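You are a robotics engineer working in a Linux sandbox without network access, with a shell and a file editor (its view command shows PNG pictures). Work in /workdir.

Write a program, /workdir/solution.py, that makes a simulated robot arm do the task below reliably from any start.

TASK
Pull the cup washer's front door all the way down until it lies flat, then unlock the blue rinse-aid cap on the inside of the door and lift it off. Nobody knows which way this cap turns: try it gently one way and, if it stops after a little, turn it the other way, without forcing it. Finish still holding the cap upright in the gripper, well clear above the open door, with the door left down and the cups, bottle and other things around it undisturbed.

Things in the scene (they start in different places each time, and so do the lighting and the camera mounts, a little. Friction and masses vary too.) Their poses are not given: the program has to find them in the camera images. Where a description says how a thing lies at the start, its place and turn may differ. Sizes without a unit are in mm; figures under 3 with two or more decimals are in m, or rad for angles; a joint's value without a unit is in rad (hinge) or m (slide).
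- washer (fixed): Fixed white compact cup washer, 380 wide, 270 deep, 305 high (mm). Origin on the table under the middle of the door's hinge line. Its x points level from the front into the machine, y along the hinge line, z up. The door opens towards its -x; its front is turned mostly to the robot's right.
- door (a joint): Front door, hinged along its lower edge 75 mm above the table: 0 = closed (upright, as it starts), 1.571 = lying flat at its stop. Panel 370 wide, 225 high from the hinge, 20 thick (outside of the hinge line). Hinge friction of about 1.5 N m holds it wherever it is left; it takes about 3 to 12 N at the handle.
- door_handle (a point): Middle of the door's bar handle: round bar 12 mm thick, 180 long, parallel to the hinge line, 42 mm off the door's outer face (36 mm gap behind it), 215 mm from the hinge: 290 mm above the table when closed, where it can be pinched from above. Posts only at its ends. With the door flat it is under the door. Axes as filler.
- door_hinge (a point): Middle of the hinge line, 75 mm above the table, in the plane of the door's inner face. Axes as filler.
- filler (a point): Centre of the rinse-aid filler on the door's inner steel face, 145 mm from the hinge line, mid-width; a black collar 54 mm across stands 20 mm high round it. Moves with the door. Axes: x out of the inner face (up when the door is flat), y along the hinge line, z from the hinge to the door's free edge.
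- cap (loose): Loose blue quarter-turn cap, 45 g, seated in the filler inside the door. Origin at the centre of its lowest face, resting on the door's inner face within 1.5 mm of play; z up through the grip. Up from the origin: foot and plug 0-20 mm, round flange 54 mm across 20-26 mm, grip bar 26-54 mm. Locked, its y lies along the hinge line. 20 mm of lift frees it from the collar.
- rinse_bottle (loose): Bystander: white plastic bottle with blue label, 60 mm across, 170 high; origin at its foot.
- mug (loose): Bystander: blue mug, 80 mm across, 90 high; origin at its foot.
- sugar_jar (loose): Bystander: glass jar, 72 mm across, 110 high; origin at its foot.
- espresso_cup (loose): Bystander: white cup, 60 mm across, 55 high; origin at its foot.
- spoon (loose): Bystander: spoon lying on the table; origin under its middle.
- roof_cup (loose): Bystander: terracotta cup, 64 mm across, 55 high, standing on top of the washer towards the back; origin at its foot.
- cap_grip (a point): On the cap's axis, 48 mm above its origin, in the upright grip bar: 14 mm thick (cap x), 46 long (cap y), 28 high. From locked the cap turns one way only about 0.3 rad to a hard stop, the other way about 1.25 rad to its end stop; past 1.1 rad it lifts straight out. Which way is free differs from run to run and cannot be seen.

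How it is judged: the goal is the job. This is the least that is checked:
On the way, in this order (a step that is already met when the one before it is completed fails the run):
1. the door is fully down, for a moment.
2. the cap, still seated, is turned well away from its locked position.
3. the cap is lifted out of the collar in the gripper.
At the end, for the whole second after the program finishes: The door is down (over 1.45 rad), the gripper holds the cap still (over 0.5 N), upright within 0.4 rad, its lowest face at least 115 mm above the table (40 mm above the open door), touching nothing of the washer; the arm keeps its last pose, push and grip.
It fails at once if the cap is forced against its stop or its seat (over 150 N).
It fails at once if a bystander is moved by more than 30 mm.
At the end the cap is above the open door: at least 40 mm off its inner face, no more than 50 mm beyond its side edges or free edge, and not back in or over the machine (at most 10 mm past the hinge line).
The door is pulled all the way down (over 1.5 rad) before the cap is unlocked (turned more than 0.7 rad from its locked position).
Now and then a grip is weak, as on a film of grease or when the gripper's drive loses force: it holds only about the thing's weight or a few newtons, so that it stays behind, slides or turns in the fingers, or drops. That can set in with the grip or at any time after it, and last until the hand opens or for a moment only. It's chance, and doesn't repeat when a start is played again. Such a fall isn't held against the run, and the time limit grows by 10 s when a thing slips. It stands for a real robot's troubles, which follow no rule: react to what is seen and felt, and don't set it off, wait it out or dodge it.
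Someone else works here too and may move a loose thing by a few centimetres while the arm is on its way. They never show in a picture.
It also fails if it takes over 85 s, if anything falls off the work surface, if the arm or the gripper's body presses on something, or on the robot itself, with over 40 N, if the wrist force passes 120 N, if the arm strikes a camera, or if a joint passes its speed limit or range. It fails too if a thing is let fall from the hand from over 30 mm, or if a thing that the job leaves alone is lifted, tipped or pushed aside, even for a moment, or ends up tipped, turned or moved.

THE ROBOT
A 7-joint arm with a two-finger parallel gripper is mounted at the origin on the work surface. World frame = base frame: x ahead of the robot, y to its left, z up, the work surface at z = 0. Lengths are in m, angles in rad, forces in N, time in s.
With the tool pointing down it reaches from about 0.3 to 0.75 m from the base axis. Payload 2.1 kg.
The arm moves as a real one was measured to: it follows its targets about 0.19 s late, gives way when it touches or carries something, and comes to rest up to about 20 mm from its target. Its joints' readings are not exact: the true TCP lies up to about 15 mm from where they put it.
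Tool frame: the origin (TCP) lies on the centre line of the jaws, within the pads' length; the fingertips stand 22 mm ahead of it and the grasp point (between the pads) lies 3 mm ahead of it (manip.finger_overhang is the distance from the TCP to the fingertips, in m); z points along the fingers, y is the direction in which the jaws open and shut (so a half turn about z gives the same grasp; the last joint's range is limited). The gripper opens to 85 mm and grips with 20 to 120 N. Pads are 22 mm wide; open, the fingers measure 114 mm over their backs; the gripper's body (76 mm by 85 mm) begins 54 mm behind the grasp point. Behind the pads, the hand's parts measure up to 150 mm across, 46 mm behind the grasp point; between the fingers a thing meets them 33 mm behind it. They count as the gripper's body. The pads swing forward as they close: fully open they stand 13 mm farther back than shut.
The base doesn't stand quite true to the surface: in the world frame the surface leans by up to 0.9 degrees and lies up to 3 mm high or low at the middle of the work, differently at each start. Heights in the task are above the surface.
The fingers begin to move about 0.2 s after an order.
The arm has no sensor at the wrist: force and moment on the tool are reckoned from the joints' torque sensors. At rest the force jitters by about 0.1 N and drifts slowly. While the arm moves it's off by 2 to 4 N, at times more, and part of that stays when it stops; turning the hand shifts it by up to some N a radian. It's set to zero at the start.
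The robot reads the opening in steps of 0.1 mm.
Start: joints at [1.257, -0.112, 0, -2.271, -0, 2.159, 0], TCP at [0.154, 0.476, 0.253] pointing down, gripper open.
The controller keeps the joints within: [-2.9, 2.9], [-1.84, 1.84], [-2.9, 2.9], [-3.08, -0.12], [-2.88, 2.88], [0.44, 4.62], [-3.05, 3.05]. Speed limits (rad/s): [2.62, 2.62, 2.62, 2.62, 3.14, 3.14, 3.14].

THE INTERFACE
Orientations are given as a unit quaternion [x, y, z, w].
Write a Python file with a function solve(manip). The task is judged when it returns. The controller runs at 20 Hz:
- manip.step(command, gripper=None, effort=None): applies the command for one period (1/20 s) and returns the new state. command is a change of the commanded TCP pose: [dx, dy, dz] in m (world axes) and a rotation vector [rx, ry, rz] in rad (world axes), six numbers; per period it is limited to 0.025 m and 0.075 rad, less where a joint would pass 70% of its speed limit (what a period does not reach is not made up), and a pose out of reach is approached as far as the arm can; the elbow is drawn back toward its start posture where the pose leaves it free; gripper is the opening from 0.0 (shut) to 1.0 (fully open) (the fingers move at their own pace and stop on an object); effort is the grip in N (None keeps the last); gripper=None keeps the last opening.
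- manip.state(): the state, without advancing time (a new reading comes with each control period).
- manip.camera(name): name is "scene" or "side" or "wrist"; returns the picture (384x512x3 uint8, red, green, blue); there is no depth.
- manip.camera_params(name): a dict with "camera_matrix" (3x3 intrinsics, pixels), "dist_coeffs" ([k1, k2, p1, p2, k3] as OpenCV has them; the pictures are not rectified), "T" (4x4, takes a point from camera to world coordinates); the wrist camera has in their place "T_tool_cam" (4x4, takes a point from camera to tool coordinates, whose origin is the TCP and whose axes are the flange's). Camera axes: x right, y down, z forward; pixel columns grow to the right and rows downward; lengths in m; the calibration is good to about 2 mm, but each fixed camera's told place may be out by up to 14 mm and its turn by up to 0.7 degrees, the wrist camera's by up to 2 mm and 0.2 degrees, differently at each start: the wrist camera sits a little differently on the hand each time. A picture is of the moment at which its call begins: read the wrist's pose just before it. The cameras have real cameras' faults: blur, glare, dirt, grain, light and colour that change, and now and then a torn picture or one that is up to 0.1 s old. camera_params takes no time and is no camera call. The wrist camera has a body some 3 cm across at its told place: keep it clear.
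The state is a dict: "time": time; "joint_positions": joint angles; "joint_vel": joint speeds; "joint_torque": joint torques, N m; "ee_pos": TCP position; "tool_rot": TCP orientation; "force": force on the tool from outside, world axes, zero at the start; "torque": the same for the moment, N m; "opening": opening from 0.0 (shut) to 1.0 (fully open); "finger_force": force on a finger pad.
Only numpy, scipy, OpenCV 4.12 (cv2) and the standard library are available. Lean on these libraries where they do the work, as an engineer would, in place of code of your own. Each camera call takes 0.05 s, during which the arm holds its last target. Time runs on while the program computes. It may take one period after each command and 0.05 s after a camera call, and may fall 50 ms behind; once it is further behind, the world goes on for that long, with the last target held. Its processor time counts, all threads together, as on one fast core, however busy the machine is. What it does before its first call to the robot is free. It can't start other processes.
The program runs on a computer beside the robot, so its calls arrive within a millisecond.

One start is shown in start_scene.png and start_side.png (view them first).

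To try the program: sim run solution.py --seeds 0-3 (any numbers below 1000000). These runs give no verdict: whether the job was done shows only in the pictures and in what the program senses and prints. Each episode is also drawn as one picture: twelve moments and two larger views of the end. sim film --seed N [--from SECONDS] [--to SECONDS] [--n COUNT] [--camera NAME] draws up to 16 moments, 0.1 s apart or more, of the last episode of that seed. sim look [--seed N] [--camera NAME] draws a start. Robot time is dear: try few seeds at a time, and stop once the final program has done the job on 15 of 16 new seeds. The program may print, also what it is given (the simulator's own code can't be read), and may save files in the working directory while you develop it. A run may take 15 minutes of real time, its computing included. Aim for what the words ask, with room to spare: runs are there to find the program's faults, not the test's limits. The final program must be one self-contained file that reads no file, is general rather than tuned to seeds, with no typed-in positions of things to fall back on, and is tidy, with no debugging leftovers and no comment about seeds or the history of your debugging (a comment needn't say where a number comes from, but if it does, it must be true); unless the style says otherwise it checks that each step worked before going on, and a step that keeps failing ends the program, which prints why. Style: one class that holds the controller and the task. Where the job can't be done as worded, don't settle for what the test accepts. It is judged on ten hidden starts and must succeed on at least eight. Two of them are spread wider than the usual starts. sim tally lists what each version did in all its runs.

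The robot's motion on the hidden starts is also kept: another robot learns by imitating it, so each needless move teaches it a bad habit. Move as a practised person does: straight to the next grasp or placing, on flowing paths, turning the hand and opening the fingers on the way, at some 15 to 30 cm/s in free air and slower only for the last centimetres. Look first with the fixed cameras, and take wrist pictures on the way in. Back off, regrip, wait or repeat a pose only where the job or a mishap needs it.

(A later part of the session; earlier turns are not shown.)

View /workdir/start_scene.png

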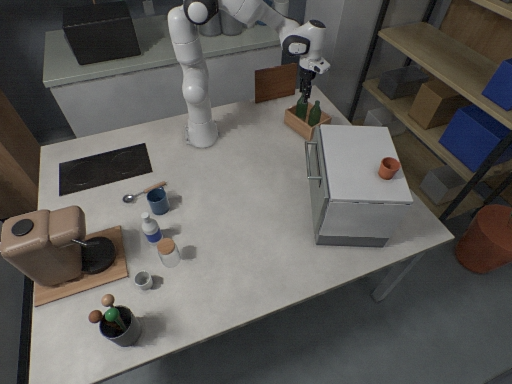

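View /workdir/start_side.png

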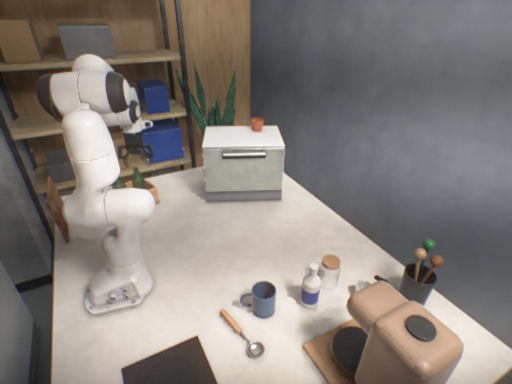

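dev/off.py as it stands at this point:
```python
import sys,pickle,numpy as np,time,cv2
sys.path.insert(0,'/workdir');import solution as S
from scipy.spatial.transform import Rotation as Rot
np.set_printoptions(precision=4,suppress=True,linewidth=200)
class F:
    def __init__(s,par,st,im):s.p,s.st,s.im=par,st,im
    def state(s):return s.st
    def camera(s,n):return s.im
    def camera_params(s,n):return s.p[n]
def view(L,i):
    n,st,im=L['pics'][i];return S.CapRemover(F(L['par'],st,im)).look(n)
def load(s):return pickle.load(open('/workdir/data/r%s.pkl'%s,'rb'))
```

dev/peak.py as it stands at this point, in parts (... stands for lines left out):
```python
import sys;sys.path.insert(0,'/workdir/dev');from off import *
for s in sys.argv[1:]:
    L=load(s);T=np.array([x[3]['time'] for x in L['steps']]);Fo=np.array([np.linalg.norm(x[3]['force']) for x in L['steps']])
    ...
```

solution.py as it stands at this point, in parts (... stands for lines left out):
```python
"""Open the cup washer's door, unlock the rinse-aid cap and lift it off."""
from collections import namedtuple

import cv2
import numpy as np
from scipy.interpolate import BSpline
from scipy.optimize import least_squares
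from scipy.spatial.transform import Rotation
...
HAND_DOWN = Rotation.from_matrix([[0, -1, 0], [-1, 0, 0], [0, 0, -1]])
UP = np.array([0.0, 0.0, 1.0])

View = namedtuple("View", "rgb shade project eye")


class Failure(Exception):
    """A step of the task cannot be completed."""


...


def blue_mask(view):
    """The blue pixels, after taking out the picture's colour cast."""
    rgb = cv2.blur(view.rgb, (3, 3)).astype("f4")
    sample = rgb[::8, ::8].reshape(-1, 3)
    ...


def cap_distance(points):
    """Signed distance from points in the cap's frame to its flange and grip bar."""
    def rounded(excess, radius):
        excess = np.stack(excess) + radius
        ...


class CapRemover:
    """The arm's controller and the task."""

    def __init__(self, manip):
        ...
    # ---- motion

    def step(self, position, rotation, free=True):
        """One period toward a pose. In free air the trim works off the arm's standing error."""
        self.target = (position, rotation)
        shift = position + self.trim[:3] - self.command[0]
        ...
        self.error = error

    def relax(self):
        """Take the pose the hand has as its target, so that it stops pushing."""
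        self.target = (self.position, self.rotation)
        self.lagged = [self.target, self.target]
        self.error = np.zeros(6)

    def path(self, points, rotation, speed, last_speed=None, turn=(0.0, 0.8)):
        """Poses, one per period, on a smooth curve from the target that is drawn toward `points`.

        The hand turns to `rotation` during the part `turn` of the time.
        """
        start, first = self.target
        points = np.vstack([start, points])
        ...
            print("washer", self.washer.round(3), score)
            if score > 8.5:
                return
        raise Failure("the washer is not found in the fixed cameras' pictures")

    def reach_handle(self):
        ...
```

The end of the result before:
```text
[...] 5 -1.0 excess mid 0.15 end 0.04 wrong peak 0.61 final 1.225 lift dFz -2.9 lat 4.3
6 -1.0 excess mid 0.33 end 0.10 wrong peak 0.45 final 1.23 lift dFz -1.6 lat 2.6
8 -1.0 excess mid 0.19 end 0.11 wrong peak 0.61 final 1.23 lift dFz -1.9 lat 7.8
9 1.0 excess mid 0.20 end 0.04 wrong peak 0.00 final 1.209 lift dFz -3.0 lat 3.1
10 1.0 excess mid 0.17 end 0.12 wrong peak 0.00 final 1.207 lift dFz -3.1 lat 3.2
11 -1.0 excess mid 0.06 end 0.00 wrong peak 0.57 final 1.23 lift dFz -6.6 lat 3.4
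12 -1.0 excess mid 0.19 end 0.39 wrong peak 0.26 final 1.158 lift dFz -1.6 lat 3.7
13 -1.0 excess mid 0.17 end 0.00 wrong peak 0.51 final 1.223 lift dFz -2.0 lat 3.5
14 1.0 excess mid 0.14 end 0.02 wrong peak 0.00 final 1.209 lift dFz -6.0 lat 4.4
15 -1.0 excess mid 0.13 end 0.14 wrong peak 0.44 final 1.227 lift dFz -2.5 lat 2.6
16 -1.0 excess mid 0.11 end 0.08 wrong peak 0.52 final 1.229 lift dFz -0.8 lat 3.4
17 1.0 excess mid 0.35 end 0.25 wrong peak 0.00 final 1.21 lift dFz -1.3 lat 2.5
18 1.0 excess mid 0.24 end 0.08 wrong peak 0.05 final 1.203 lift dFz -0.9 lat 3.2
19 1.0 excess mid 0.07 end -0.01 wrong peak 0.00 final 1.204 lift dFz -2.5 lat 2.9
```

```bash
cd /workdir; python3 - <<'E'
import sys;sys.path.insert(0,'dev');from off import *
np.set_printoptions(precision=2,linewidth=250)
for s in (12,17,6):
    L=load(s);st=[x[3] for x in L['steps']]
    i0=[i for i,x in enumerate(st) if x['time']>9 and x['finger_force']>30 and x['opening']>.1][0]
    y=np.array([(Rot.from_quat(x['tool_rot'])*Rot.from_quat(st[i0]['tool_rot']).inv()).as_rotvec()[2] for x in st[i0:]]);end=np.argmax(np.abs(y)>1.14)+8
    print(s)
    for k in range(0,end,2 if s!=12 else 1): x=st[i0+k];print('%.2f:%.2f/%.2f'%(y[k],x['torque'][2],x['joint_torque'][6]),end='  ')
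    print()
E
```

```text
12
0.00:0.16/0.57  -0.00:0.20/0.60  -0.00:0.19/0.57  -0.00:0.19/-0.28  0.01:0.31/-0.33  0.03:0.39/-0.16  0.06:0.45/-0.05  0.10:0.59/0.15  0.13:0.52/0.15  0.16:0.42/0.09  0.19:0.43/0.11  0.22:0.43/0.09  0.24:0.43/0.06  0.26:0.45/0.08  0.28:0.48/0.07  0.29:0.43/0.12  0.31:0.27/-0.09  0.32:0.16/-0.22  0.33:0.05/-0.33  0.34:-0.07/-0.50  0.35:-0.11/0.11  0.34:0.01/0.75  0.32:0.51/1.17  0.28:0.64/1.29  0.23:0.59/1.15  0.18:0.20/0.73  0.12:0.37/0.69  0.06:0.44/0.80  0.01:0.41/0.85  -0.05:0.47/0.81  -0.09:0.35/0.63  -0.14:0.27/0.57  -0.18:0.17/0.52  -0.21:0.26/0.56  -0.24:0.28/0.57  -0.26:0.25/0.58  -0.29:0.36/0.70  -0.30:0.31/0.67  -0.32:0.29/0.68  -0.34:0.49/0.87  -0.36:0.34/0.72  -0.37:0.29/0.67  -0.39:0.25/0.65  -0.40:0.22/0.64  -0.42:0.24/0.65  -0.44:0.32/0.80  -0.46:0.38/0.87  -0.49:0.28/0.80  -0.52:0.11/0.64  -0.56:0.09/0.59  -0.60:0.32/0.79  -0.65:0.23/0.70  -0.69:0.13/0.61  -0.74:0.15/0.57  -0.79:0.05/0.46  -0.84:0.11/0.50  -0.89:0.27/0.71  -0.94:0.07/0.48  -0.99:-0.01/0.44  -1.04:-0.01/0.39  -1.08:0.09/0.44  -1.13:0.44/0.71  -1.16:0.50/0.70  -1.20:0.35/0.64  -1.21:0.49/0.20  -1.20:0.47/-0.05  -1.19:0.34/0.03  -1.18:0.30/-0.02  -1.17:0.16/-0.17  -1.16:0.13/-0.23  
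17
0.00:0.53/0.88  0.00:0.52/0.89  0.01:0.54/-0.11  0.06:0.36/-0.09  0.13:0.15/-0.22  0.19:0.17/-0.20  0.24:0.28/-0.04  0.28:0.17/-0.22  0.31:0.24/-0.15  0.35:0.33/-0.08  0.38:0.29/-0.11  0.41:0.32/-0.14  0.46:0.17/-0.32  0.53:0.26/-0.24  0.62:0.23/-0.25  0.72:0.21/-0.20  0.81:0.02/-0.42  0.91:0.20/-0.22  1.01:0.14/-0.22  1.10:-0.09/-0.38  1.16:-0.03/-0.29  1.19:0.10/-0.26  1.20:0.07/-0.28  1.20:0.13/-0.20  
6
0.00:0.51/0.86  0.00:0.48/0.80  0.01:0.54/-0.13  0.06:0.70/0.25  0.13:0.56/0.18  0.19:0.40/0.06  0.24:0.55/0.20  0.27:0.50/0.09  0.30:0.36/-0.00  0.33:0.06/-0.35  0.36:0.12/0.27  0.33:0.33/0.96  0.24:0.48/1.06  0.12:0.61/0.98  0.01:0.46/0.87  -0.09:0.59/0.95  -0.17:0.92/1.24  -0.23:0.87/1.20  -0.28:0.80/1.16  -0.32:0.94/1.30  -0.35:0.87/1.27  -0.38:0.81/1.17  -0.41:0.81/1.22  -0.45:0.76/1.27  -0.51:0.69/1.22  -0.59:0.85/1.34  -0.69:0.87/1.36  -0.78:1.01/1.47  -0.88:1.02/1.46  -0.98:0.81/1.24  -1.08:0.83/1.24  -1.15:0.97/1.18  -1.20:0.95/1.26  -1.21:0.95/1.29  -1.22:0.76/1.11
```

```bash
cd /workdir; cat > solution.py <<'E'
"""Open the cup washer's door, unlock the rinse-aid cap and lift it off.

The fixed cameras find the washer and the wrist camera corrects the aim on the way in. The door is
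pulled by its handle until the handle starts to swing under it, then pressed flat with the
fingertips. The cap is tried one way, turned back if it meets its stop, and lifted straight out.
"""
from collections import namedtuple

import cv2
import numpy as np
from scipy.interpolate import BSpline
from scipy.optimize import least_squares
from scipy.spatial.transform import Rotation

DT = 0.05
ARM_LAG = 0.19
PICTURE_AGE = 0.03
STROKE = 0.085
GRIP_FORCE = 40.0
FINGER_ROW = 232  # the fingers show below this row of the wrist picture
UP = np.array([0.0, 0.0, 1.0])

# Fingers down, jaws across the hinge line, wrist camera on the washer's +y side.
HAND_DOWN = Rotation.from_matrix([[0, -1, 0], [-1, 0, 0], [0, 0, -1]])

# The washer in its own frame. Points on the door are (off the inner face, along the hinge, from the hinge).
HINGE_Z = 0.075
ROOF_Z = 0.305
DOOR_FLAT = np.pi / 2
HANDLE = np.array([-0.062, 0.0, 0.215])
FILLER = np.array([0.0, 0.0, 0.145])
PRESS_SPOT = np.array([0.0, -0.058, 0.197])  # from here the wrist camera looks down on the cap
HANDLE_THICKNESS = 0.012
HANDLE_OPENING = 0.035  # leaves a finger the same room to the bar as to the door
RELEASE_ANGLE = 0.95
HAND_LEAN = 0.85  # share of the door's angle by which the hand leans while it pulls

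CAP_THICKNESS = 0.014
CAP_OPENING = 0.045
CAP_HOLD = 0.055  # TCP above the cap's origin: the fingertips stay clear of the flange
CAP_FREE = 1.13
CAP_OPEN = 1.23
CAP_LIFT = 0.075

# Level edges of the shut washer: two ends, and the outward normal of the face that must be in view.
BODY_EDGES = [
    ((0, -0.19, ROOF_Z), (0, 0.19, ROOF_Z), UP),
    ((0.27, -0.19, ROOF_Z), (0.27, 0.19, ROOF_Z), UP),
    ((0, -0.19, ROOF_Z), (0.27, -0.19, ROOF_Z), UP),
    ((0, 0.19, ROOF_Z), (0.27, 0.19, ROOF_Z), UP),
    ((-0.02, -0.185, HINGE_Z), (-0.02, 0.185, HINGE_Z), (-1, 0, 0)),
    ((0.005, -0.185, 0), (0.005, 0.185, 0), (-1, 0, 0)),
    ((0, -0.19, 0.06), (0.27, -0.19, 0.06), (0, -1, 0)),
    ((0, 0.19, 0.06), (0.27, 0.19, 0.06), (0, 1, 0)),
    ((0.005, -0.185, 0), (0.265, -0.185, 0), (0, -1, 0)),
    ((0.005, 0.185, 0), (0.265, 0.185, 0), (0, 1, 0))]

# Edges round the handle, seen from above: two ends, and the sign of the brightness step (0: either).
BAR_EDGES = [
    ((-0.068, 0.084, 0.29), (-0.068, -0.02, 0.29), 0),  # both sides of the bar
    ((-0.056, 0.08, 0.29), (-0.056, -0.02, 0.29), 0),
    ((-0.02, 0.13, 0.30), (-0.02, -0.02, 0.30), 0),  # the door's outer top edge
    ((-0.004, 0.13, 0.30), (-0.004, -0.02, 0.30), -1),  # the dark seam between door and roof
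    ((0.001, 0.13, 0.30), (0.001, -0.02, 0.30), 1)]
POST_EDGES = [
    ((-0.062, 0.096, 0.29), (-0.026, 0.096, 0.29), 0),
    ((-0.054, 0.084, 0.29), (-0.026, 0.084, 0.29), 0)]

View = namedtuple("View", "rgb shade project eye")
Pose = namedtuple("Pose", "position rotation")


class Failure(Exception):
    """A step of the task cannot be completed."""


def about_z(angle):
    return Rotation.from_rotvec([0, 0, angle])


def ease(u):
    u = np.clip(u, 0, 1)
    return u * u * (3 - 2 * u)


def on_door(point, angle):
    """A point on the door in the washer's frame."""
    return Rotation.from_rotvec([0, -angle, 0]).apply(point) + HINGE_Z * UP


# ---- finding the washer; its pose is (x, y, z, yaw)

def search_washer(views):
    """Slide the washer's level edges over the space ahead of the arm; returns pose and score."""
    step, size = 0.005, 224
    centre = np.array([0.55, 0.3, 0.0])
    best = (None, -1.0)
    for yaw in np.radians(np.arange(38, 130, 3.0)):
        turn = about_z(yaw).as_matrix()
        corner = centre - turn @ [size * step / 2, size * step / 2, 0]
        total = 0
        for view in views:
            eye = turn.T @ (view.eye - centre)
            planes, score = {}, 0
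            for start, end, normal in BODY_EDGES:
                if np.dot(normal, eye - start) < 0:
                    continue
                z = start[2]
                if z not in planes:
                    plane = np.vstack([np.c_[turn[:, :2] * step, corner + z * UP], [0, 0, 1]])
                    planes[z] = cv2.warpPerspective(
                        view.shade, view.project @ plane, (size, size),
                        flags=cv2.INTER_LINEAR | cv2.WARP_INVERSE_MAP, borderMode=cv2.BORDER_REPLICATE)
                span = np.rint(np.subtract(end, start)[:2] / step).astype(int)
                slope = cv2.Sobel(planes[z], cv2.CV_32F, int(span[0] == 0), int(span[1] == 0), ksize=1)
                line = np.abs(cv2.blur(slope / (np.abs(slope) + 0.06), tuple(span | 1)))
                middle = np.rint(np.add(start, end)[:2] / 2 / step).astype(int)
                score = score + np.roll(cv2.dilate(line, np.ones((3, 3))), -middle, (1, 0))
            # Each camera may place the washer a little differently.
            total = total + cv2.dilate(score, np.ones((7, 7))) + 0.1 * score
        total[:40] = total[-40:] = total[:, :5] = total[:, -55:] = 0  # the washer must fit in the window
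        _, peak, _, (i, j) = cv2.minMaxLoc(total)
        if peak > best[1]:
            best = (np.r_[corner + turn @ [i * step, j * step, 0], yaw], peak)
    return best


def edge_score(view, edges, poses, count=20):
    """How well straight edges match a wrist picture, for each pose: from 0 (not at all) to 1."""
    frames = (view.project[:, :3] @ Rotation.from_rotvec(poses[:, 3:] * UP).as_matrix()).astype("f4")
    origins = (poses[:, :3] @ view.project[:, :3].T + view.project[:, 3]).astype("f4")
    total = 0
    for start, end, sign in edges:
        rays = frames @ np.linspace(start, end, count, dtype="f4").T + origins[:, :, None]
        u, v = rays[:, 0] / rays[:, 2], rays[:, 1] / rays[:, 2]
        du, dv = u[:, -1:] - u[:, :1], v[:, -1:] - v[:, :1]
        nu, nv = dv / np.hypot(du, dv), -du / np.hypot(du, dv)
        step = (cv2.remap(view.shade, u + nu, v + nv, cv2.INTER_LINEAR)
                - cv2.remap(view.shade, u - nu, v - nv, cv2.INTER_LINEAR))
        seen = (u > 2) & (u < view.shade.shape[1] - 3) & (v > 2) & (v < FINGER_ROW)
        mean = (step / (np.abs(step) + 0.15) * seen).sum(1) / np.maximum(seen.sum(1), count / 2)
        total = total + (mean * sign if sign else np.abs(mean))
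    return total / len(edges)


def match_edges(view, edges, pose, **spans):
    """The best pose on a grid round `pose`, and its score. Spans are (reach, step) in its own axes."""
    axes = [np.arange(-reach, reach + step / 2, step)
            for reach, step in (spans.get(name, (0, 1)) for name in ("x", "y", "z", "yaw"))]
    offsets = np.stack(np.meshgrid(*axes), -1).reshape(-1, 4)
    poses = pose + np.c_[about_z(pose[3]).apply(offsets[:, :3]), offsets[:, 3]]
    scores = edge_score(view, edges, poses)
    return poses[scores.argmax()], scores.max()


def fit_handle(view, pose):
    """The washer's pose from one wrist picture of the handle, or None if it does not show well."""
    def slide_to_post(pose, reach):
        found, score = match_edges(view, POST_EDGES, pose, y=(reach, 0.0005))
        return found if score > 0.3 else pose

    pose, _ = match_edges(view, BAR_EDGES, pose, x=(0.04, 0.001), yaw=(0.09, 0.01))
    pose = slide_to_post(pose, 0.048)
    pose, score = match_edges(view, BAR_EDGES, pose, x=(0.003, 0.0003), z=(0.018, 0.003), yaw=(0.008, 0.004))
    return slide_to_post(pose, 0.012) if score > 0.35 else None


# ---- finding the cap

def blue_mask(view):
    """The blue pixels, after taking out the picture's colour cast."""
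    rgb = cv2.blur(view.rgb, (3, 3)).astype("f4")
    sample = rgb[::8, ::8].reshape(-1, 3)
    sample = sample[(sample.min(1) > 25) & (sample.max(1) < 245)]
    if len(sample) > 100:
        rgb /= np.median(sample / sample[:, 1:2], axis=0)
    red, green, blue = np.moveaxis(rgb, 2, 0)
    blueness = np.minimum(blue - (red + green) / 2, 2 * (blue - green)) / (blue + 30)
    mask = cv2.morphologyEx((blueness > 0.2).astype("u1"), cv2.MORPH_OPEN, np.ones((3, 3)))
    return cv2.morphologyEx(mask, cv2.MORPH_CLOSE, np.ones((7, 7)))


def cap_rays(view, near):
    """Sight lines along the outline of the blue patch nearest the point `near`, or None."""
    contours, _ = cv2.findContours(blue_mask(view)[:FINGER_ROW], cv2.RETR_EXTERNAL, cv2.CHAIN_APPROX_NONE)
    patches = [contour[:, 0] for contour in contours if cv2.contourArea(contour) > 2000]
    if not patches:
        return None
    u, v, w = view.project @ np.r_[near, 1]
    outline = min(patches, key=lambda patch: np.linalg.norm(patch.mean(0) - (u / w, v / w)))
    outline = outline[((outline > 1) & (outline < (view.rgb.shape[1] - 2, FINGER_ROW - 2))).all(1)]
    if len(outline) < 60:
        return None
    outline = outline[np.linspace(0, len(outline) - 1, 60).astype(int)]
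    rays = np.c_[outline, np.ones(len(outline))] @ np.linalg.inv(view.project[:, :3]).T
    return rays / np.linalg.norm(rays, axis=1, keepdims=True)


def cap_distance(points):
    """Signed distance from points in the cap's frame to its flange and grip bar."""
    def rounded(excess, radius):
        excess = np.stack(excess) + radius
        return np.linalg.norm(np.maximum(excess, 0), axis=0) + np.minimum(excess.max(0), 0) - radius

    x, y, z = np.abs(points[..., 0]), np.abs(points[..., 1]), points[..., 2]
    flange = rounded([np.hypot(x, y) - 0.027, np.abs(z - 0.023) - 0.003], 0.001)
    bar = rounded([x - 0.007, y - 0.023, np.abs(z - 0.039) - 0.015], 0.002)
    return np.minimum(flange, bar)


def fit_cap(sightings, guess, may_turn):
    """The cap's pose that best fits the outlines, given as (eye, rays); returns pose and misfit in m."""
    middle = np.array([0, 0, 0.03])
    eyes = np.vstack([np.broadcast_to(eye, rays.shape) for eye, rays in sightings])
    rays = np.vstack([rays for _, rays in sightings])
    depths = np.arange(-0.033, 0.033, 0.0015)

    def moved(change):
        rotation = guess.rotation * Rotation.from_rotvec(change[3:] * 40) if may_turn else guess.rotation
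        return Pose(guess.position + guess.rotation.apply(middle) + change[:3] - rotation.apply(middle), rotation)

    def gaps(change):
        position, rotation = moved(change)
        start, along = (eyes - position) @ rotation.as_matrix(), rays @ rotation.as_matrix()
        nearest = ((middle - start) * along).sum(1, keepdims=True)
        return cap_distance(start[:, None] + along[:, None] * (nearest + depths)[..., None]).min(1)

    fit = least_squares(gaps, np.zeros(6 if may_turn else 3), loss="soft_l1", f_scale=3e-4,
                        x_scale=0.005, max_nfev=15, ftol=1e-3, gtol=1e-12)
    return moved(fit.x), np.minimum(np.abs(fit.fun), 0.002).mean()


def flange_row(view):
    """The picture row of the near rim of the cap's flange when it is between the fingers."""
    band = blue_mask(view)[140:270, 170:225]
    return 140 + np.median(band.argmax(0)[band.any(0)]) if band.any(0).mean() > 0.5 else np.nan


class CapRemover:
    """The arm's controller and the task."""

    def __init__(self, manip):
        self.manip = manip
        self.state = self.previous = manip.state()
        self.target = self.pose  # where the hand should be
        self.command = self.pose  # what the arm has been told
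        self.lagged = [self.pose, self.pose]  # the target as the arm's lag passes it on
        self.error = np.zeros(6)
        self.trim = np.zeros(6)  # command minus target: makes up for sag and friction
        self.opening = STROKE
        self.washer = None
        self.hold_point = HANDLE  # where on the handle it is gripped
        self.slant = 0.0  # the hand's slant along the handle
        self.door = 0.0
        self.seat = None  # the locked cap's pose
        self.way = 1  # the way the cap is turned next

    # ---- sensing

    @property
    def pose(self):
        return Pose(np.array(self.state["ee_pos"]), Rotation.from_quat(self.state["tool_rot"]))

    @property
    def position(self):
        return np.array(self.state["ee_pos"])

    @property
    def force(self):
        return np.array(self.state["force"])

    @property
    def width(self):
        return self.state["opening"] * STROKE

    def holds(self, thickness):
        return abs(self.width - thickness) < 0.004

    def look(self, name):
        params = self.manip.camera_params(name)
        now = self.manip.state()
        rgb = self.manip.camera(name)
        if name == "wrist":
            share = PICTURE_AGE / max(now["time"] - self.previous["time"], DT)
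            position = now["ee_pos"] + share * (self.previous["ee_pos"] - now["ee_pos"])
            tool = np.c_[Rotation.from_quat(now["tool_rot"]).as_matrix(), position]
            frame = np.vstack([tool, [0, 0, 0, 1]]) @ params["T_tool_cam"]
        else:
            frame = np.array(params["T"])
        if np.abs(params["dist_coeffs"]).max() > 1e-3:
            rgb = cv2.undistort(rgb, params["camera_matrix"], params["dist_coeffs"])
        grey = cv2.GaussianBlur(cv2.cvtColor(rgb, cv2.COLOR_RGB2GRAY).astype("f4"), (0, 0), 0.7)
        return View(rgb, np.log(grey + 10), params["camera_matrix"] @ np.linalg.inv(frame)[:3], frame[:3, 3])

    # ---- the washer's frame

    def world(self, point):
        return self.washer[:3] + about_z(self.washer[3]).apply(point)

    def local(self, point):
        return about_z(-self.washer[3]).apply(point - self.washer[:3])

    def hand(self, twist=0.0):
        """The hand pointing down, twisted from the locked cap's direction."""
        return about_z(self.washer[3] + twist) * HAND_DOWN

    def twist(self, rotation):
        return (rotation * self.hand().inv()).as_rotvec()[2]

    def at_handle(self, angle, back=0.0):
        """The hand's pose on the handle at a door angle, or drawn back from it in the door's plane."""
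        lean = Rotation.from_euler("xy", [self.slant, -HAND_LEAN * angle])
        return Pose(self.world(on_door(self.hold_point + back * UP, angle)),
                    about_z(self.washer[3]) * lean * HAND_DOWN)

    # ---- motion

    def step(self, position, rotation, free=True):
        """One period toward a pose. In free air the trim works off the arm's standing error."""
        self.target = Pose(position, rotation)
        shift = position + self.trim[:3] - self.command.position
        turn = (Rotation.from_rotvec(self.trim[3:]) * rotation * self.command.rotation.inv()).as_rotvec()
        shift *= 0.024 / max(np.linalg.norm(shift), 0.024)
        turn *= 0.072 / max(np.linalg.norm(turn), 0.072)
        self.command = Pose(self.command.position + shift, Rotation.from_rotvec(turn) * self.command.rotation)
        self.previous = self.state
        self.state = self.manip.step(np.r_[shift, turn], gripper=self.opening / STROKE, effort=GRIP_FORCE)

        share = 2 * DT / (ARM_LAG + DT)
        for _ in range(max(1, round((self.state["time"] - self.previous["time"]) / DT))):
            due = self.target
            for i, (p, r) in enumerate(self.lagged):
                part = Rotation.from_rotvec(share * (due.rotation * r.inv()).as_rotvec())
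                due = self.lagged[i] = Pose(p + share * (due.position - p), part * r)
        error = np.r_[due.position - self.position, (due.rotation * self.pose.rotation.inv()).as_rotvec()]
        if free:
            gain = 0.17 / (1 + (np.linalg.norm(shift) / 0.007) ** 2)
            limit = np.repeat([0.03, 0.08], 3)
            self.trim = np.clip(self.trim + gain * error + 0.5 * (error - self.error), -limit, limit)
        self.error = error

    def hold(self, seconds, free=False):
        for _ in range(round(seconds / DT)):
            self.step(*self.target, free=free)

    def relax(self):
        """Take the pose the hand has as its target, so that it stops pushing."""
        self.target = self.pose
        self.lagged = [self.pose, self.pose]
        self.error = np.zeros(6)

    def path(self, points, rotation, speed=0.2, last_speed=np.inf, turn=(0.0, 0.8)):
        """Poses, one per period, on a smooth curve from the target that is drawn toward `points`.

        It ends at the last point. The hand turns to `rotation` during the part `turn` of the time.
        """
        start, first = self.target
        points = np.vstack([start, points])
        degree = min(3, len(points) - 1)
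        knots = np.r_[[0] * degree, np.linspace(0, 1, len(points) - degree + 1), [1] * degree]
        curve = BSpline(knots, points, degree)(np.linspace(0, 1, 200))
        arc = np.r_[0, np.cumsum(np.linalg.norm(np.diff(curve, axis=0), axis=1) + 1e-7)]
        left = arc[-1] - arc
        pace = np.minimum(speed, np.sqrt(4e-4 + 2 * np.minimum(0.7 * arc, 0.4 * left)))
        pace = np.minimum(pace, last_speed + 1.5 * left)
        times = np.r_[0, np.cumsum(np.diff(arc) * 2 / (pace[1:] + pace[:-1]))]
        swing, part = (rotation * first.inv()).as_rotvec(), turn[1] - turn[0]
        count = int(np.ceil(max(times[-1], 1.2 * np.linalg.norm(swing) / part) / DT))
        return [Pose(np.array([np.interp(u * times[-1], times, axis) for axis in curve.T]),
                     Rotation.from_rotvec(swing * ease((u - turn[0]) / part)) * first)
                for u in np.arange(1, count + 1) / count]

    def bumped(self, rest, limit=14.0):
        """Whether the force has moved too far from `rest`; if so the hand stops pushing."""
        if min(np.linalg.norm(state["force"] - rest) for state in (self.state, self.previous)) < limit:
            return False
        self.relax()
        return True

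    def move(self, poses, opening=None, after=0.0):
        """Follow poses through free air, setting the fingers once `after` m from the start.

        Returns False if the hand runs into something.
        """
        start, forces = self.position, []
        for pose in poses:
            self.step(*pose)
            if opening is not None and np.linalg.norm(self.position - start) >= after:
                self.opening = opening
            forces.append(self.force)
            if len(forces) > 6 and self.bumped(np.median(forces, axis=0)):
                return False
        return True

    def grip(self, thickness):
        """Close the fingers until they stop; returns whether they hold a thing of that thickness."""
        self.opening = 0.0
        self.hold(0.25, free=True)
        for _ in range(25):
            before = self.width
            self.hold(DT)
            if abs(self.width - before) < 3e-4 and (self.state["finger_force"] > 3 or self.width < 0.002):
                break
        return self.holds(thickness)

    def release(self, opening):
        self.relax()
        self.opening = opening
        self.hold(0.4)

    # ---- the door

    def find_washer(self):
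        for _ in range(4):
            self.washer, score = search_washer([self.look("scene"), self.look("side")])
            if score > 8.5:
                break
        else:
            raise Failure("the washer is not found in the fixed cameras' pictures")
        # Keep the wrist off the shoulder if the door opens toward it, and within reach if it is far.
        near = np.interp(self.local(np.zeros(3))[1], [0.18, 0.38], [1, 0])
        far = np.interp(np.linalg.norm(self.world(HANDLE)[:2]), [0.64, 0.75], [0, 1])
        self.slant = 0.3 * near - 0.15 * far
        self.hold_point = HANDLE + [0, 0.035 * far - 0.025 * near, 0]

    def reach_handle(self, via):
        """Lower the fingers round the handle of the shut door, aiming by wrist pictures on the way."""
        bar = on_door(self.hold_point, 0)
        points = via + [self.world(bar + offset) for offset in ((0, 0.04, 0.13), (0, 0, 0.09), (0, 0, 0))]
        planned, shift, fits = self.washer.copy(), np.zeros(4), []
        forces, next_look = [], 0
        self.opening = HANDLE_OPENING
        poses = self.path(points, self.at_handle(0).rotation, 0.3, last_speed=0.045, turn=(0, 0.5))
        for i, (position, rotation) in enumerate(poses):
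            shift += 0.3 * (self.washer - planned - shift)
            self.step(position + shift[:3], about_z(shift[3]) * rotation)
            forces.append(self.force)
            offset = self.local(self.position) - bar
            if self.bumped(np.median(forces[-20:], axis=0)) or (fits == [] and next_look and offset[2] < 0.06):
                return False
            if abs(offset[1]) < 0.06 and offset[2] > 0.05 and i >= next_look and i > len(poses) / 3:
                next_look = i + 3
                fit = fit_handle(self.look("wrist"), planned)
                if fit is not None:
                    fits.append(fit)
                    self.washer = np.median(fits[-3:], axis=0)
        return bool(fits)

    def take_handle(self):
        via = [self.position + 0.19 * UP, self.world(on_door(self.hold_point, 0) + [0.02, 0.24, 0.15])]
        for _ in range(3):
            if self.reach_handle(via) and self.grip(HANDLE_THICKNESS):
                return
            print("The handle was missed; trying again.")
            self.release(HANDLE_OPENING)
            above = self.at_handle(0, back=0.14).position
            via = [np.r_[self.position[:2], above[2]], above]
        raise Failure("the handle could not be gripped")

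    def swing_door(self):
        """Draw the handle along its arc; returns whether it stayed in the grip."""
        first = self.door
        count = int(np.ceil(6 + 32 * (RELEASE_ANGLE - first)))
        for u in np.arange(1, count + 1) / count:
            self.step(*self.at_handle(first + (RELEASE_ANGLE - first) * ease(0.1 + 0.9 * u)), free=False)
            if not self.feel_door():
                return False
            if np.linalg.norm(self.force) > 45:
                self.relax()
                self.hold(0.3)
                raise Failure("the door does not give way")
        self.opening = HANDLE_OPENING  # the fingers take as long to start as the arm does to arrive
        self.hold(0.15)
        self.feel_door()
        return True

    def feel_door(self):
        """Read the door's angle from the hand, the bar being at the inner finger; False if it slips."""
        if self.width > HANDLE_THICKNESS / 2:
            x, _, z = self.local(self.position) - HINGE_Z * UP
            slack = max(0, self.width - HANDLE_THICKNESS) / 2
            self.door = np.arctan2(-x, z) - np.arctan2(-HANDLE[0], HANDLE[2]) - slack / HANDLE[2]
        return self.holds(HANDLE_THICKNESS)

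    def pull_door(self):
        for _ in range(4):
            if self.swing_door() or self.door > RELEASE_ANGLE - 0.12:
                self.opening = HANDLE_OPENING
                self.relax()
                self.hold(0.15)
                return
            print("The handle slipped; gripping it again.")
            lost = self.width < HANDLE_THICKNESS
            self.release(HANDLE_OPENING)
            points = [self.at_handle(self.door, back).position for back in ([0.08, 0.06, 0] if lost else [0])]
            poses = self.path(points, self.at_handle(self.door).rotation, last_speed=0.03)
            if not (self.move(poses) and self.grip(HANDLE_THICKNESS)):
                raise Failure("the handle could not be gripped again")
        raise Failure("the handle keeps slipping")

    def press_door(self):
        """Go over the door's free edge and press it down with shut fingers until it is felt to stop."""
        tip = self.manip.finger_overhang * UP
        gap = 0.025
        over_edge = (self.hold_point + 0.06 * UP, (-0.045, self.hold_point[1], 0.295), (0.045, PRESS_SPOT[1], 0.285))
        points = [self.world(on_door(point, self.door)) for point in over_edge]
        points.append(self.world(on_door(PRESS_SPOT + [gap, 0, 0], self.door) + tip))
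        if not self.move(self.path(points, self.hand(), turn=(0.2, 0.95)), opening=0.0, after=0.025):
            raise Failure("the hand ran into something on its way over the door's edge")

        angle = self.door - gap / PRESS_SPOT[2]
        heights, pushes = [], []
        while angle < DOOR_FLAT + 0.3 and self.force[2] < 60:
            angle += DT * np.interp(angle, [1.3, 1.52], [0.8, 0.17])
            self.step(self.world(on_door(PRESS_SPOT, angle) + tip), self.hand(), free=False)
            heights.append(self.local(self.position - tip)[2] - HINGE_Z)
            pushes.append(self.force[2])
            stalled = len(heights) > 5 and heights[-5] - heights[-1] < 0.001
            if stalled and min(pushes[-2:]) > np.median(pushes) + 6 and heights[-1] < 0.022:
                self.relax()
                return
        self.relax()
        self.hold(0.3)
        raise Failure("the door was not felt to come to its stop")

    # ---- the cap

    def find_seat(self):
        """Measure the locked cap from where the fingers rest on the door."""
        guess = Pose(self.world(on_door(FILLER, DOOR_FLAT)), about_z(self.washer[3]))
        for _ in range(4):
            view = self.look("wrist")
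            rays = cap_rays(view, guess.position)
            if rays is not None:
                cap, misfit = fit_cap([(view.eye, rays)], guess, may_turn=False)
                if misfit < 0.0012 and np.linalg.norm(cap.position - guess.position) < 0.025:
                    self.seat = cap
                    return
            self.hold(DT)
        raise Failure("the cap is not seen in its place on the open door")

    def find_cap_again(self):
        """After a slip: look from two places above the seat and fit the cap, which may have tilted."""
        twist = self.twist(self.target.rotation)
        ahead = self.hand(twist).apply([1, 0, 0])
        self.opening = 0.07
        sightings = []
        for distance in (0.015, 0.085):
            above = self.seat.position + 0.135 * UP + distance * ahead
            if not self.move(self.path([np.r_[self.position[:2], above[2]], above], self.hand(twist))):
                raise Failure("the hand ran into something above the door")
            self.hold(0.3, free=True)
            view = self.look("wrist")
            rays = cap_rays(view, self.seat.position)
            if rays is None:
                raise Failure("the cap is no longer in sight")
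            sightings.append((view.eye, rays))

        sight = rays.mean(0)
        middle = view.eye + sight * (self.seat.position[2] + 0.035 - view.eye[2]) / sight[2]
        guesses = [about_z(self.washer[3] + twist + turn) * Rotation.from_rotvec([tilt, 0, 0])
                   for tilt in (-0.6, 0, 0.6) for turn in (-0.3, 0.3)]
        fits = [fit_cap(sightings, Pose(middle - guess.apply(0.03 * UP), guess), may_turn=True) for guess in guesses]
        cap, misfit = min(fits, key=lambda fit: fit[1])
        if misfit > 0.001 or cap.rotation.apply(UP)[2] < np.cos(1.1):
            raise Failure("the cap has fallen over and cannot be taken by its grip")
        return cap

    def is_seated(self, cap):
        return np.linalg.norm(cap.position - self.seat.position) < 0.007 and cap.rotation.apply(UP)[2] > np.cos(0.15)

    def take_cap(self, cap):
        """Bring the fingers round the cap's grip bar and close them."""
        across, axis = cap.rotation.apply([1, 0, 0]), cap.rotation.apply(UP)
        if self.is_seated(cap):
            rotation = self.hand(self.twist(cap.rotation * HAND_DOWN))
        else:
            # Lean with a tilted cap only away from the machine; otherwise just line up the jaws.
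            back = UP - across * across[2]
            if axis @ about_z(self.washer[3]).apply([1, 0, 0]) < 0:
                back = back + 1.5 * axis
            back /= np.linalg.norm(back)
            rotation = Rotation.from_matrix(np.c_[np.cross(across, back), -across, -back])
        start, hold = self.target.position, cap.position + CAP_HOLD * axis
        above = hold - rotation.apply(0.042 * UP)
        points = [above, hold]
        if start[2] < above[2]:
            points = [np.r_[start[:2], above[2]], np.r_[(start + above)[:2] / 2, above[2]]] + points
        poses = self.path(points, rotation, last_speed=0.045, turn=(0, 0.6))
        return self.move(poses, opening=CAP_OPENING, after=0.008) and self.grip(CAP_THICKNESS)

    def turn_cap(self):
        """Turn the cap until it is open or resists; returns how far it then is from locked."""
        position, angle = self.target.position, self.way * self.twist(self.target.rotation)
        width, torques = self.width, []
        for _ in range(120):
            rate = np.interp(angle, [0.1, 0.3, 0.45, 0.58, 1.1, CAP_OPEN], [1.0, 0.3, 0.3, 1.0, 1.0, 0.4])
            angle = min(angle + rate * DT, CAP_OPEN)
            self.step(position, self.hand(self.way * angle), free=False)
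            reached = self.way * self.twist(self.pose.rotation)
            if reached > 0:
                torques.append(-self.way * self.state["torque"][2])
            if reached > 0.2:
                # A stop shows as a rising torque or, if the grip is weak, as the jaws being prised apart.
                rise = np.mean(torques[-2:]) - np.median(torques[-18:])
                if rise > (0.38 if reached < 0.5 else 0.7) or self.width > width + 0.0011:
                    self.target = Pose(position, self.hand(self.way * (reached - 0.02)))
                    break
            if reached > CAP_OPEN - 0.06:
                break
        return reached

    def unlock_cap(self):
        """Try the cap one way and, if it stops after a little, the other; False if the grip is lost."""
        for _ in range(5):
            reached = self.turn_cap()
            if not self.holds(CAP_THICKNESS):
                return False
            if reached > CAP_FREE:
                return True
            if reached < 0.6:
                self.way = -self.way
        raise Failure("the cap does not turn either way")

    def lift_cap(self, upright):
        """Lift the cap straight up and level it with `upright`; returns whether it is held still."""
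        if self.state["finger_force"] < 0.6 * GRIP_FORCE:
            print("The grip has weakened; gripping the cap again.")
            self.opening = CAP_THICKNESS + 0.008
            self.hold(0.25)
            if not self.grip(CAP_THICKNESS):
                return False
        start, rest = self.target, self.force
        first_row = flange_row(self.look("wrist"))
        for pose in self.path([start.position + CAP_LIFT * UP], upright * start.rotation, 0.15, turn=(0.5, 1)):
            self.step(*pose, free=self.position[2] > start.position[2] + 0.015)
            if self.bumped(rest, 18.0):
                print("The cap catches in the collar.")
                return False
            if not self.holds(CAP_THICKNESS):
                print("The cap slipped out of the fingers.")
                return False

        for _ in range(3):
            before = flange_row(self.look("wrist"))
            self.hold(0.25, free=True)
            after = flange_row(self.look("wrist"))
            if not self.holds(CAP_THICKNESS):
                print("The cap slipped out of the fingers.")
                return False
            if not (abs(after - before) > 1.5 or abs(after - first_row) > 9):
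                return True
        print("The cap slides in the fingers; putting it back.")
        rest = self.force
        for pose in self.path([start.position], start.rotation, 0.15, last_speed=0.03, turn=(0, 0.5)):
            self.step(*pose)
            if self.bumped(rest, 7.0):
                break
        self.hold(0.2)
        return False

    def remove_cap(self):
        cap = self.seat
        for _ in range(4):
            if self.take_cap(cap):
                if self.is_seated(cap):
                    done = self.unlock_cap() and self.lift_cap(Rotation.identity())
                else:
                    done = self.lift_cap(Rotation.align_vectors([UP], [cap.rotation.apply(UP)])[0])
                if done:
                    return
            self.release(CAP_OPENING)
            cap = self.find_cap_again()
        raise Failure("the cap could not be lifted off")

    def run(self):
        self.find_washer()
        self.take_handle()
        self.pull_door()
        self.press_door()
        self.find_seat()
        self.remove_cap()


def solve(manip):
    try:
        CapRemover(manip).run()
        print("The door is down and the cap is held above it.")
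    except Failure as reason:
        print("Stopped:", reason)
E
cat > dev/t1.py <<'E'
import sys;sys.path.insert(0,'/workdir/dev');from off import *
np.set_printoptions(precision=3)
ims=[]
for s in range(4,20):
    L=load(s);w,_=S.search_washer([view(L,0),view(L,1)]);ii=[i for i,p in enumerate(L['pics']) if p[0]=='wrist']
    hi=[i for i in ii if L['pics'][i][1]['time']<6];fs=[S.fit_handle(view(L,i),w) for i in hi];n=sum(f is None for f in fs);w=np.median([f for f in fs if f is not None][-3:],0)
    g=S.Pose(w[:3]+S.about_z(w[3]).apply(S.on_door(S.FILLER,np.pi/2)),S.about_z(w[3]));ci=ii[len(hi):]
    t=time.process_time();v=view(L,ci[0]);c,m=S.fit_cap([(v.eye,S.cap_rays(v,g.position))],g,False)
    print(s,n,S.about_z(-w[3]).apply(c.position-g.position)*1e3,'%.2f %.3fs'%(m*1e3,time.process_time()-t),[float(S.flange_row(view(L,i))) for i in ci[1:(-2 if s>11 else None)]])
    if s>11:
        t=time.process_time();V=[view(L,i) for i in ci[-2:]];sg=[(v.eye,S.cap_rays(v,g.position)) for v in V];v=V[1];sight=sg[1][1].mean(0)
        mid=v.eye+sight*(c.position[2]+.035-v.eye[2])/sight[2];tw=(Rot.from_quat(L['pics'][ci[-2]][1]['tool_rot'])*S.HAND_DOWN.inv()).as_rotvec()[2]
        G=[S.about_z(tw+a)*Rot.from_rotvec([b,0,0]) for b in(-.6,0,.6) for a in(-.3,.3)]
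        fits=[S.fit_cap(sg,S.Pose(mid-q.apply(.03*S.UP),q),True) for q in G];p,m=min(fits,key=lambda f:f[1])
        print('     ',np.array([f[1] for f in fits])*1e3,(p.position-c.position)*1e3,(S.about_z(-tw)*p.rotation).as_rotvec(),'%.2fs'%(time.process_time()-t))
        for v in V:
            o=v.rgb.copy();a=np.linspace(0,6.3,40)
            for P in (np.c_[.027*np.cos(a),.027*np.sin(a),a*0+.026],np.array([[-.007,-.023,.054],[.007,-.023,.054],[.007,.023,.054],[-.007,.023,.054],[-.007,-.023,.054]])):
                q=np.c_[p.rotation.apply(P)+p.position,np.ones(len(P))]@v.project.T;cv2.polylines(o,[(q[:,:2]/q[:,2:]).round().astype('i4')],0,(255,255,0))
            ims.append(o[:290])
cv2.imwrite('dev/z.png',np.vstack([np.hstack(ims[i:i+4]) for i in range(0,len(ims),4)])[...,::-1])
E
python3 dev/t1.py
cat > dev/clear.py <<'E'
import sys;sys.path.insert(0,'/workdir/dev');from off import *
import itertools
L=load(4);st=L['pics'][0][1];res=[]
for x,y,a in itertools.product((.40,.44,.55,.7),(0,.1,.2,.3,.38),(55,65,80,95,102)):
    r=S.CapRemover(F(L['par'],st,None));w=np.array([x,y,0,np.radians(a)]);S.search_washer=lambda v:(w,11);r.look=lambda n:0;r.find_washer()
    bar=S.on_door(r.hold_point,0);pts=[r.position+.19*S.UP]+[r.world(bar+o) for o in([.02,.24,.15],(0,.04,.13),(0,0,.09),(0,0,0))]
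    P=r.path(pts,r.at_handle(0).rotation,.3,.045,(0,.5));H=np.array([[i*.011,j*.045,.022] for i in(-1,1) for j in(-1,1)]+[[i*.02,j*.075,-.04] for i in(-1,1) for j in(-1,1)]+[[-.1,-.024,-.1]])
    d1=[];d2=[]
    for p,q in P:
        if r.local(p)[1]-bar[1]<.05 and r.local(p)[0]<-.04: break
        Q=r.local(q.apply(H)+p);box=lambda lo,hi:np.linalg.norm(np.maximum(np.maximum(np.array(lo)-Q,Q-hi),0),axis=1).min()
        d1.append(box([-.02,-.19,0],[.27,.19,.305]));d2.append(box([.14,-.17,0],[.26,.17,.36]))
    p,q=r.at_handle(.92,.06);ax=p-q.apply([0,0,.26]);sh=np.array([0,0,.333]);z=q.apply(S.UP);v=sh-ax;v-=z*(v@z);near=np.linalg.norm(ax+.088*v/np.linalg.norm(v)-sh)
    p,q=r.at_handle(0,.1);ax=p-q.apply([0,0,.26]);z=q.apply(S.UP);v=sh-ax;v-=z*(v@z);far=np.linalg.norm(ax+.088*v/np.linalg.norm(v)-sh)
    res.append((x,y,a,d1[0],min(d1),min(d2),near,far,r.slant))
R=np.array(res);np.set_printoptions(precision=3)
for k,sg in((4,1),(5,1),(6,1),(7,-1)):print(R[np.argsort(sg*R[:,k])[:7]],'\n')
E
python3 dev/clear.py
```

View /workdir/dev/z.png

```text
4 0 [1.339 6.022 4.492] 0.23 0.030s [197.0, 197.0, 197.0, 197.0, 197.0]
5 0 [5.309 2.775 5.331] 0.21 0.027s [196.0, 196.0, 197.0, 197.0, 197.0]
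6 0 [3.709 4.392 4.874] 0.19 0.018s [207.0, 202.0, 201.0, 200.0, 200.0]
7 0 [-22.081  40.809  98.944] 0.43 0.042s [176.0, 173.0, 156.0, 142.5, 140.0]
8 0 [2.707 0.299 4.894] 0.20 0.025s [199.0, 200.0, 199.0, 200.0, 199.0]
9 0 [2.085 5.788 5.453] 0.21 0.030s [198.0, 197.0, 196.0, 197.0, 198.0]
10 0 [3.551 3.26  2.309] 0.22 0.024s [199.0, 199.0, 198.0, 198.0, 198.0]
11 0 [2.01  1.654 7.321] 0.36 0.023s [189.0, 190.0, 189.0, 190.0, 190.0]
12 0 [ 2.115 -0.559  4.339] 0.29 0.023s [194.0, 194.0, 193.0, 193.0, 194.0]
      [1.03  1.062 1.069 1.074 1.071 0.989] [ 3.876 -9.729 -2.31 ] [-0.323  0.149  1.021] 0.32s
13 0 [3.328 4.577 6.377] 0.18 0.025s [201.0, 201.0, 200.0, 202.0, 200.0]
      [0.57  0.565 0.905 0.562 0.566 0.567] [ 0.248 -5.787  8.442] [-0.384  0.129 -0.007] 0.31s
14 0 [1.897 1.144 7.373] 0.30 0.018s [195.0, 195.0, 194.0, 194.0, 195.0]
      [0.439 0.368 0.329 0.29  0.312 0.296] [ 1.589 -2.954  4.807] [0.069 0.007 0.247] 0.31s
15 0 [ 5.521  6.14  12.132] 0.69 0.028s [168.0, 167.0, 156.0, 142.0, 199.0]
      [1.608 1.707 1.589 1.514 1.597 1.5  ] [67.969 68.421 -2.978] [ 0.259 -0.235  0.227] 0.28s
16 0 [2.465 3.071 5.547] 0.22 0.018s [195.0, 185.0, 197.0, 197.0, 197.0]
      [0.463 0.466 0.467 0.487 0.465 0.505] [ 1.195 -7.659 12.247] [-0.452  0.084 -0.237] 0.31s
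17 0 [5.703 0.275 2.406] 0.25 0.024s [197.0, 195.0, 190.0, 191.0, 191.0]
      [0.78  0.739 0.611 0.616 0.651 0.621] [ 3.15  -6.341  4.424] [ 0.043  0.031 -0.092] 0.32s
18 0 [3.999 0.089 5.944] 0.23 0.023s [193.0, 193.0, 192.0, 192.0, 192.0]
      [0.824 0.706 0.756 1.358 1.437 1.442] [13.49  16.804 23.015] [-0.906 -0.146  0.129] 0.31s
19 0 [4.191 1.792 7.707] 0.40 0.029s [189.0, 189.0, 188.0, 188.0, 188.0]
      [1.497 0.548 1.346 0.547 1.297 1.392] [ 7.16  19.339 27.024] [-0.955 -0.204  0.624] 0.36s
[[  0.4     0.2    95.      0.      0.      0.      0.424   0.465   0.   ]
 [  0.4     0.2   102.      0.      0.      0.      0.469   0.471   0.   ]
 [  0.4     0.38  102.      0.      0.      0.013   0.412   0.537   0.   ]
 [  0.4     0.38   95.      0.      0.      0.036   0.359   0.532   0.   ]
 [  0.4     0.38   65.      0.001   0.      0.132   0.219   0.552   0.267]
 [  0.4     0.38   80.      0.      0.      0.082   0.271   0.539   0.078]
 [  0.4     0.3    95.      0.      0.      0.      0.38    0.497   0.   ]] 

[[  0.4     0.2    95.      0.      0.      0.      0.424   0.465   0.   ]
 [  0.4     0.2   102.      0.      0.      0.      0.469   0.471   0.   ]
 [  0.4     0.3    95.      0.      0.      0.      0.38    0.497   0.   ]
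 [  0.4     0.3   102.      0.      0.      0.      0.43    0.502   0.   ]
 [  0.44    0.3   102.      0.      0.      0.      0.468   0.53    0.   ]
 [  0.44    0.2   102.      0.003   0.001   0.005   0.504   0.499   0.   ]
 [  0.4     0.38  102.      0.      0.      0.013   0.412   0.537   0.   ]] 

[[ 0.4    0.38  55.     0.003  0.003  0.149  0.153  0.537  0.3  ]
 [ 0.4    0.3   55.     0.034  0.033  0.118  0.18   0.51   0.3  ]
 [ 0.44   0.38  55.     0.042  0.042  0.149  0.192  0.566  0.3  ]
 [ 0.44   0.3   55.     0.067  0.066  0.149  0.21   0.539  0.287]
 [ 0.4    0.38  65.     0.001  0.     0.132  0.219  0.552  0.267]
 [ 0.4    0.2   55.     0.091  0.082  0.115  0.227  0.482  0.251]
 [ 0.4    0.3   65.     0.03   0.03   0.079  0.229  0.515  0.216]] 

[[  0.7     0.38   55.      0.302   0.082   0.152   0.333   0.702  -0.102]
 [  0.7     0.38  102.      0.25    0.082   0.139   0.635   0.691  -0.15 ]
 [  0.7     0.38   65.      0.289   0.083   0.152   0.372   0.688  -0.147]
 [  0.7     0.38   95.      0.269   0.082   0.145   0.581   0.687  -0.15 ]
 [  0.7     0.38   80.      0.287   0.082   0.152   0.468   0.684  -0.15 ]
 [  0.7     0.3    55.      0.311   0.084   0.153   0.333   0.673  -0.095]
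 [  0.7     0.3    65.      0.307   0.083   0.153   0.391   0.669  -0.104]]
```

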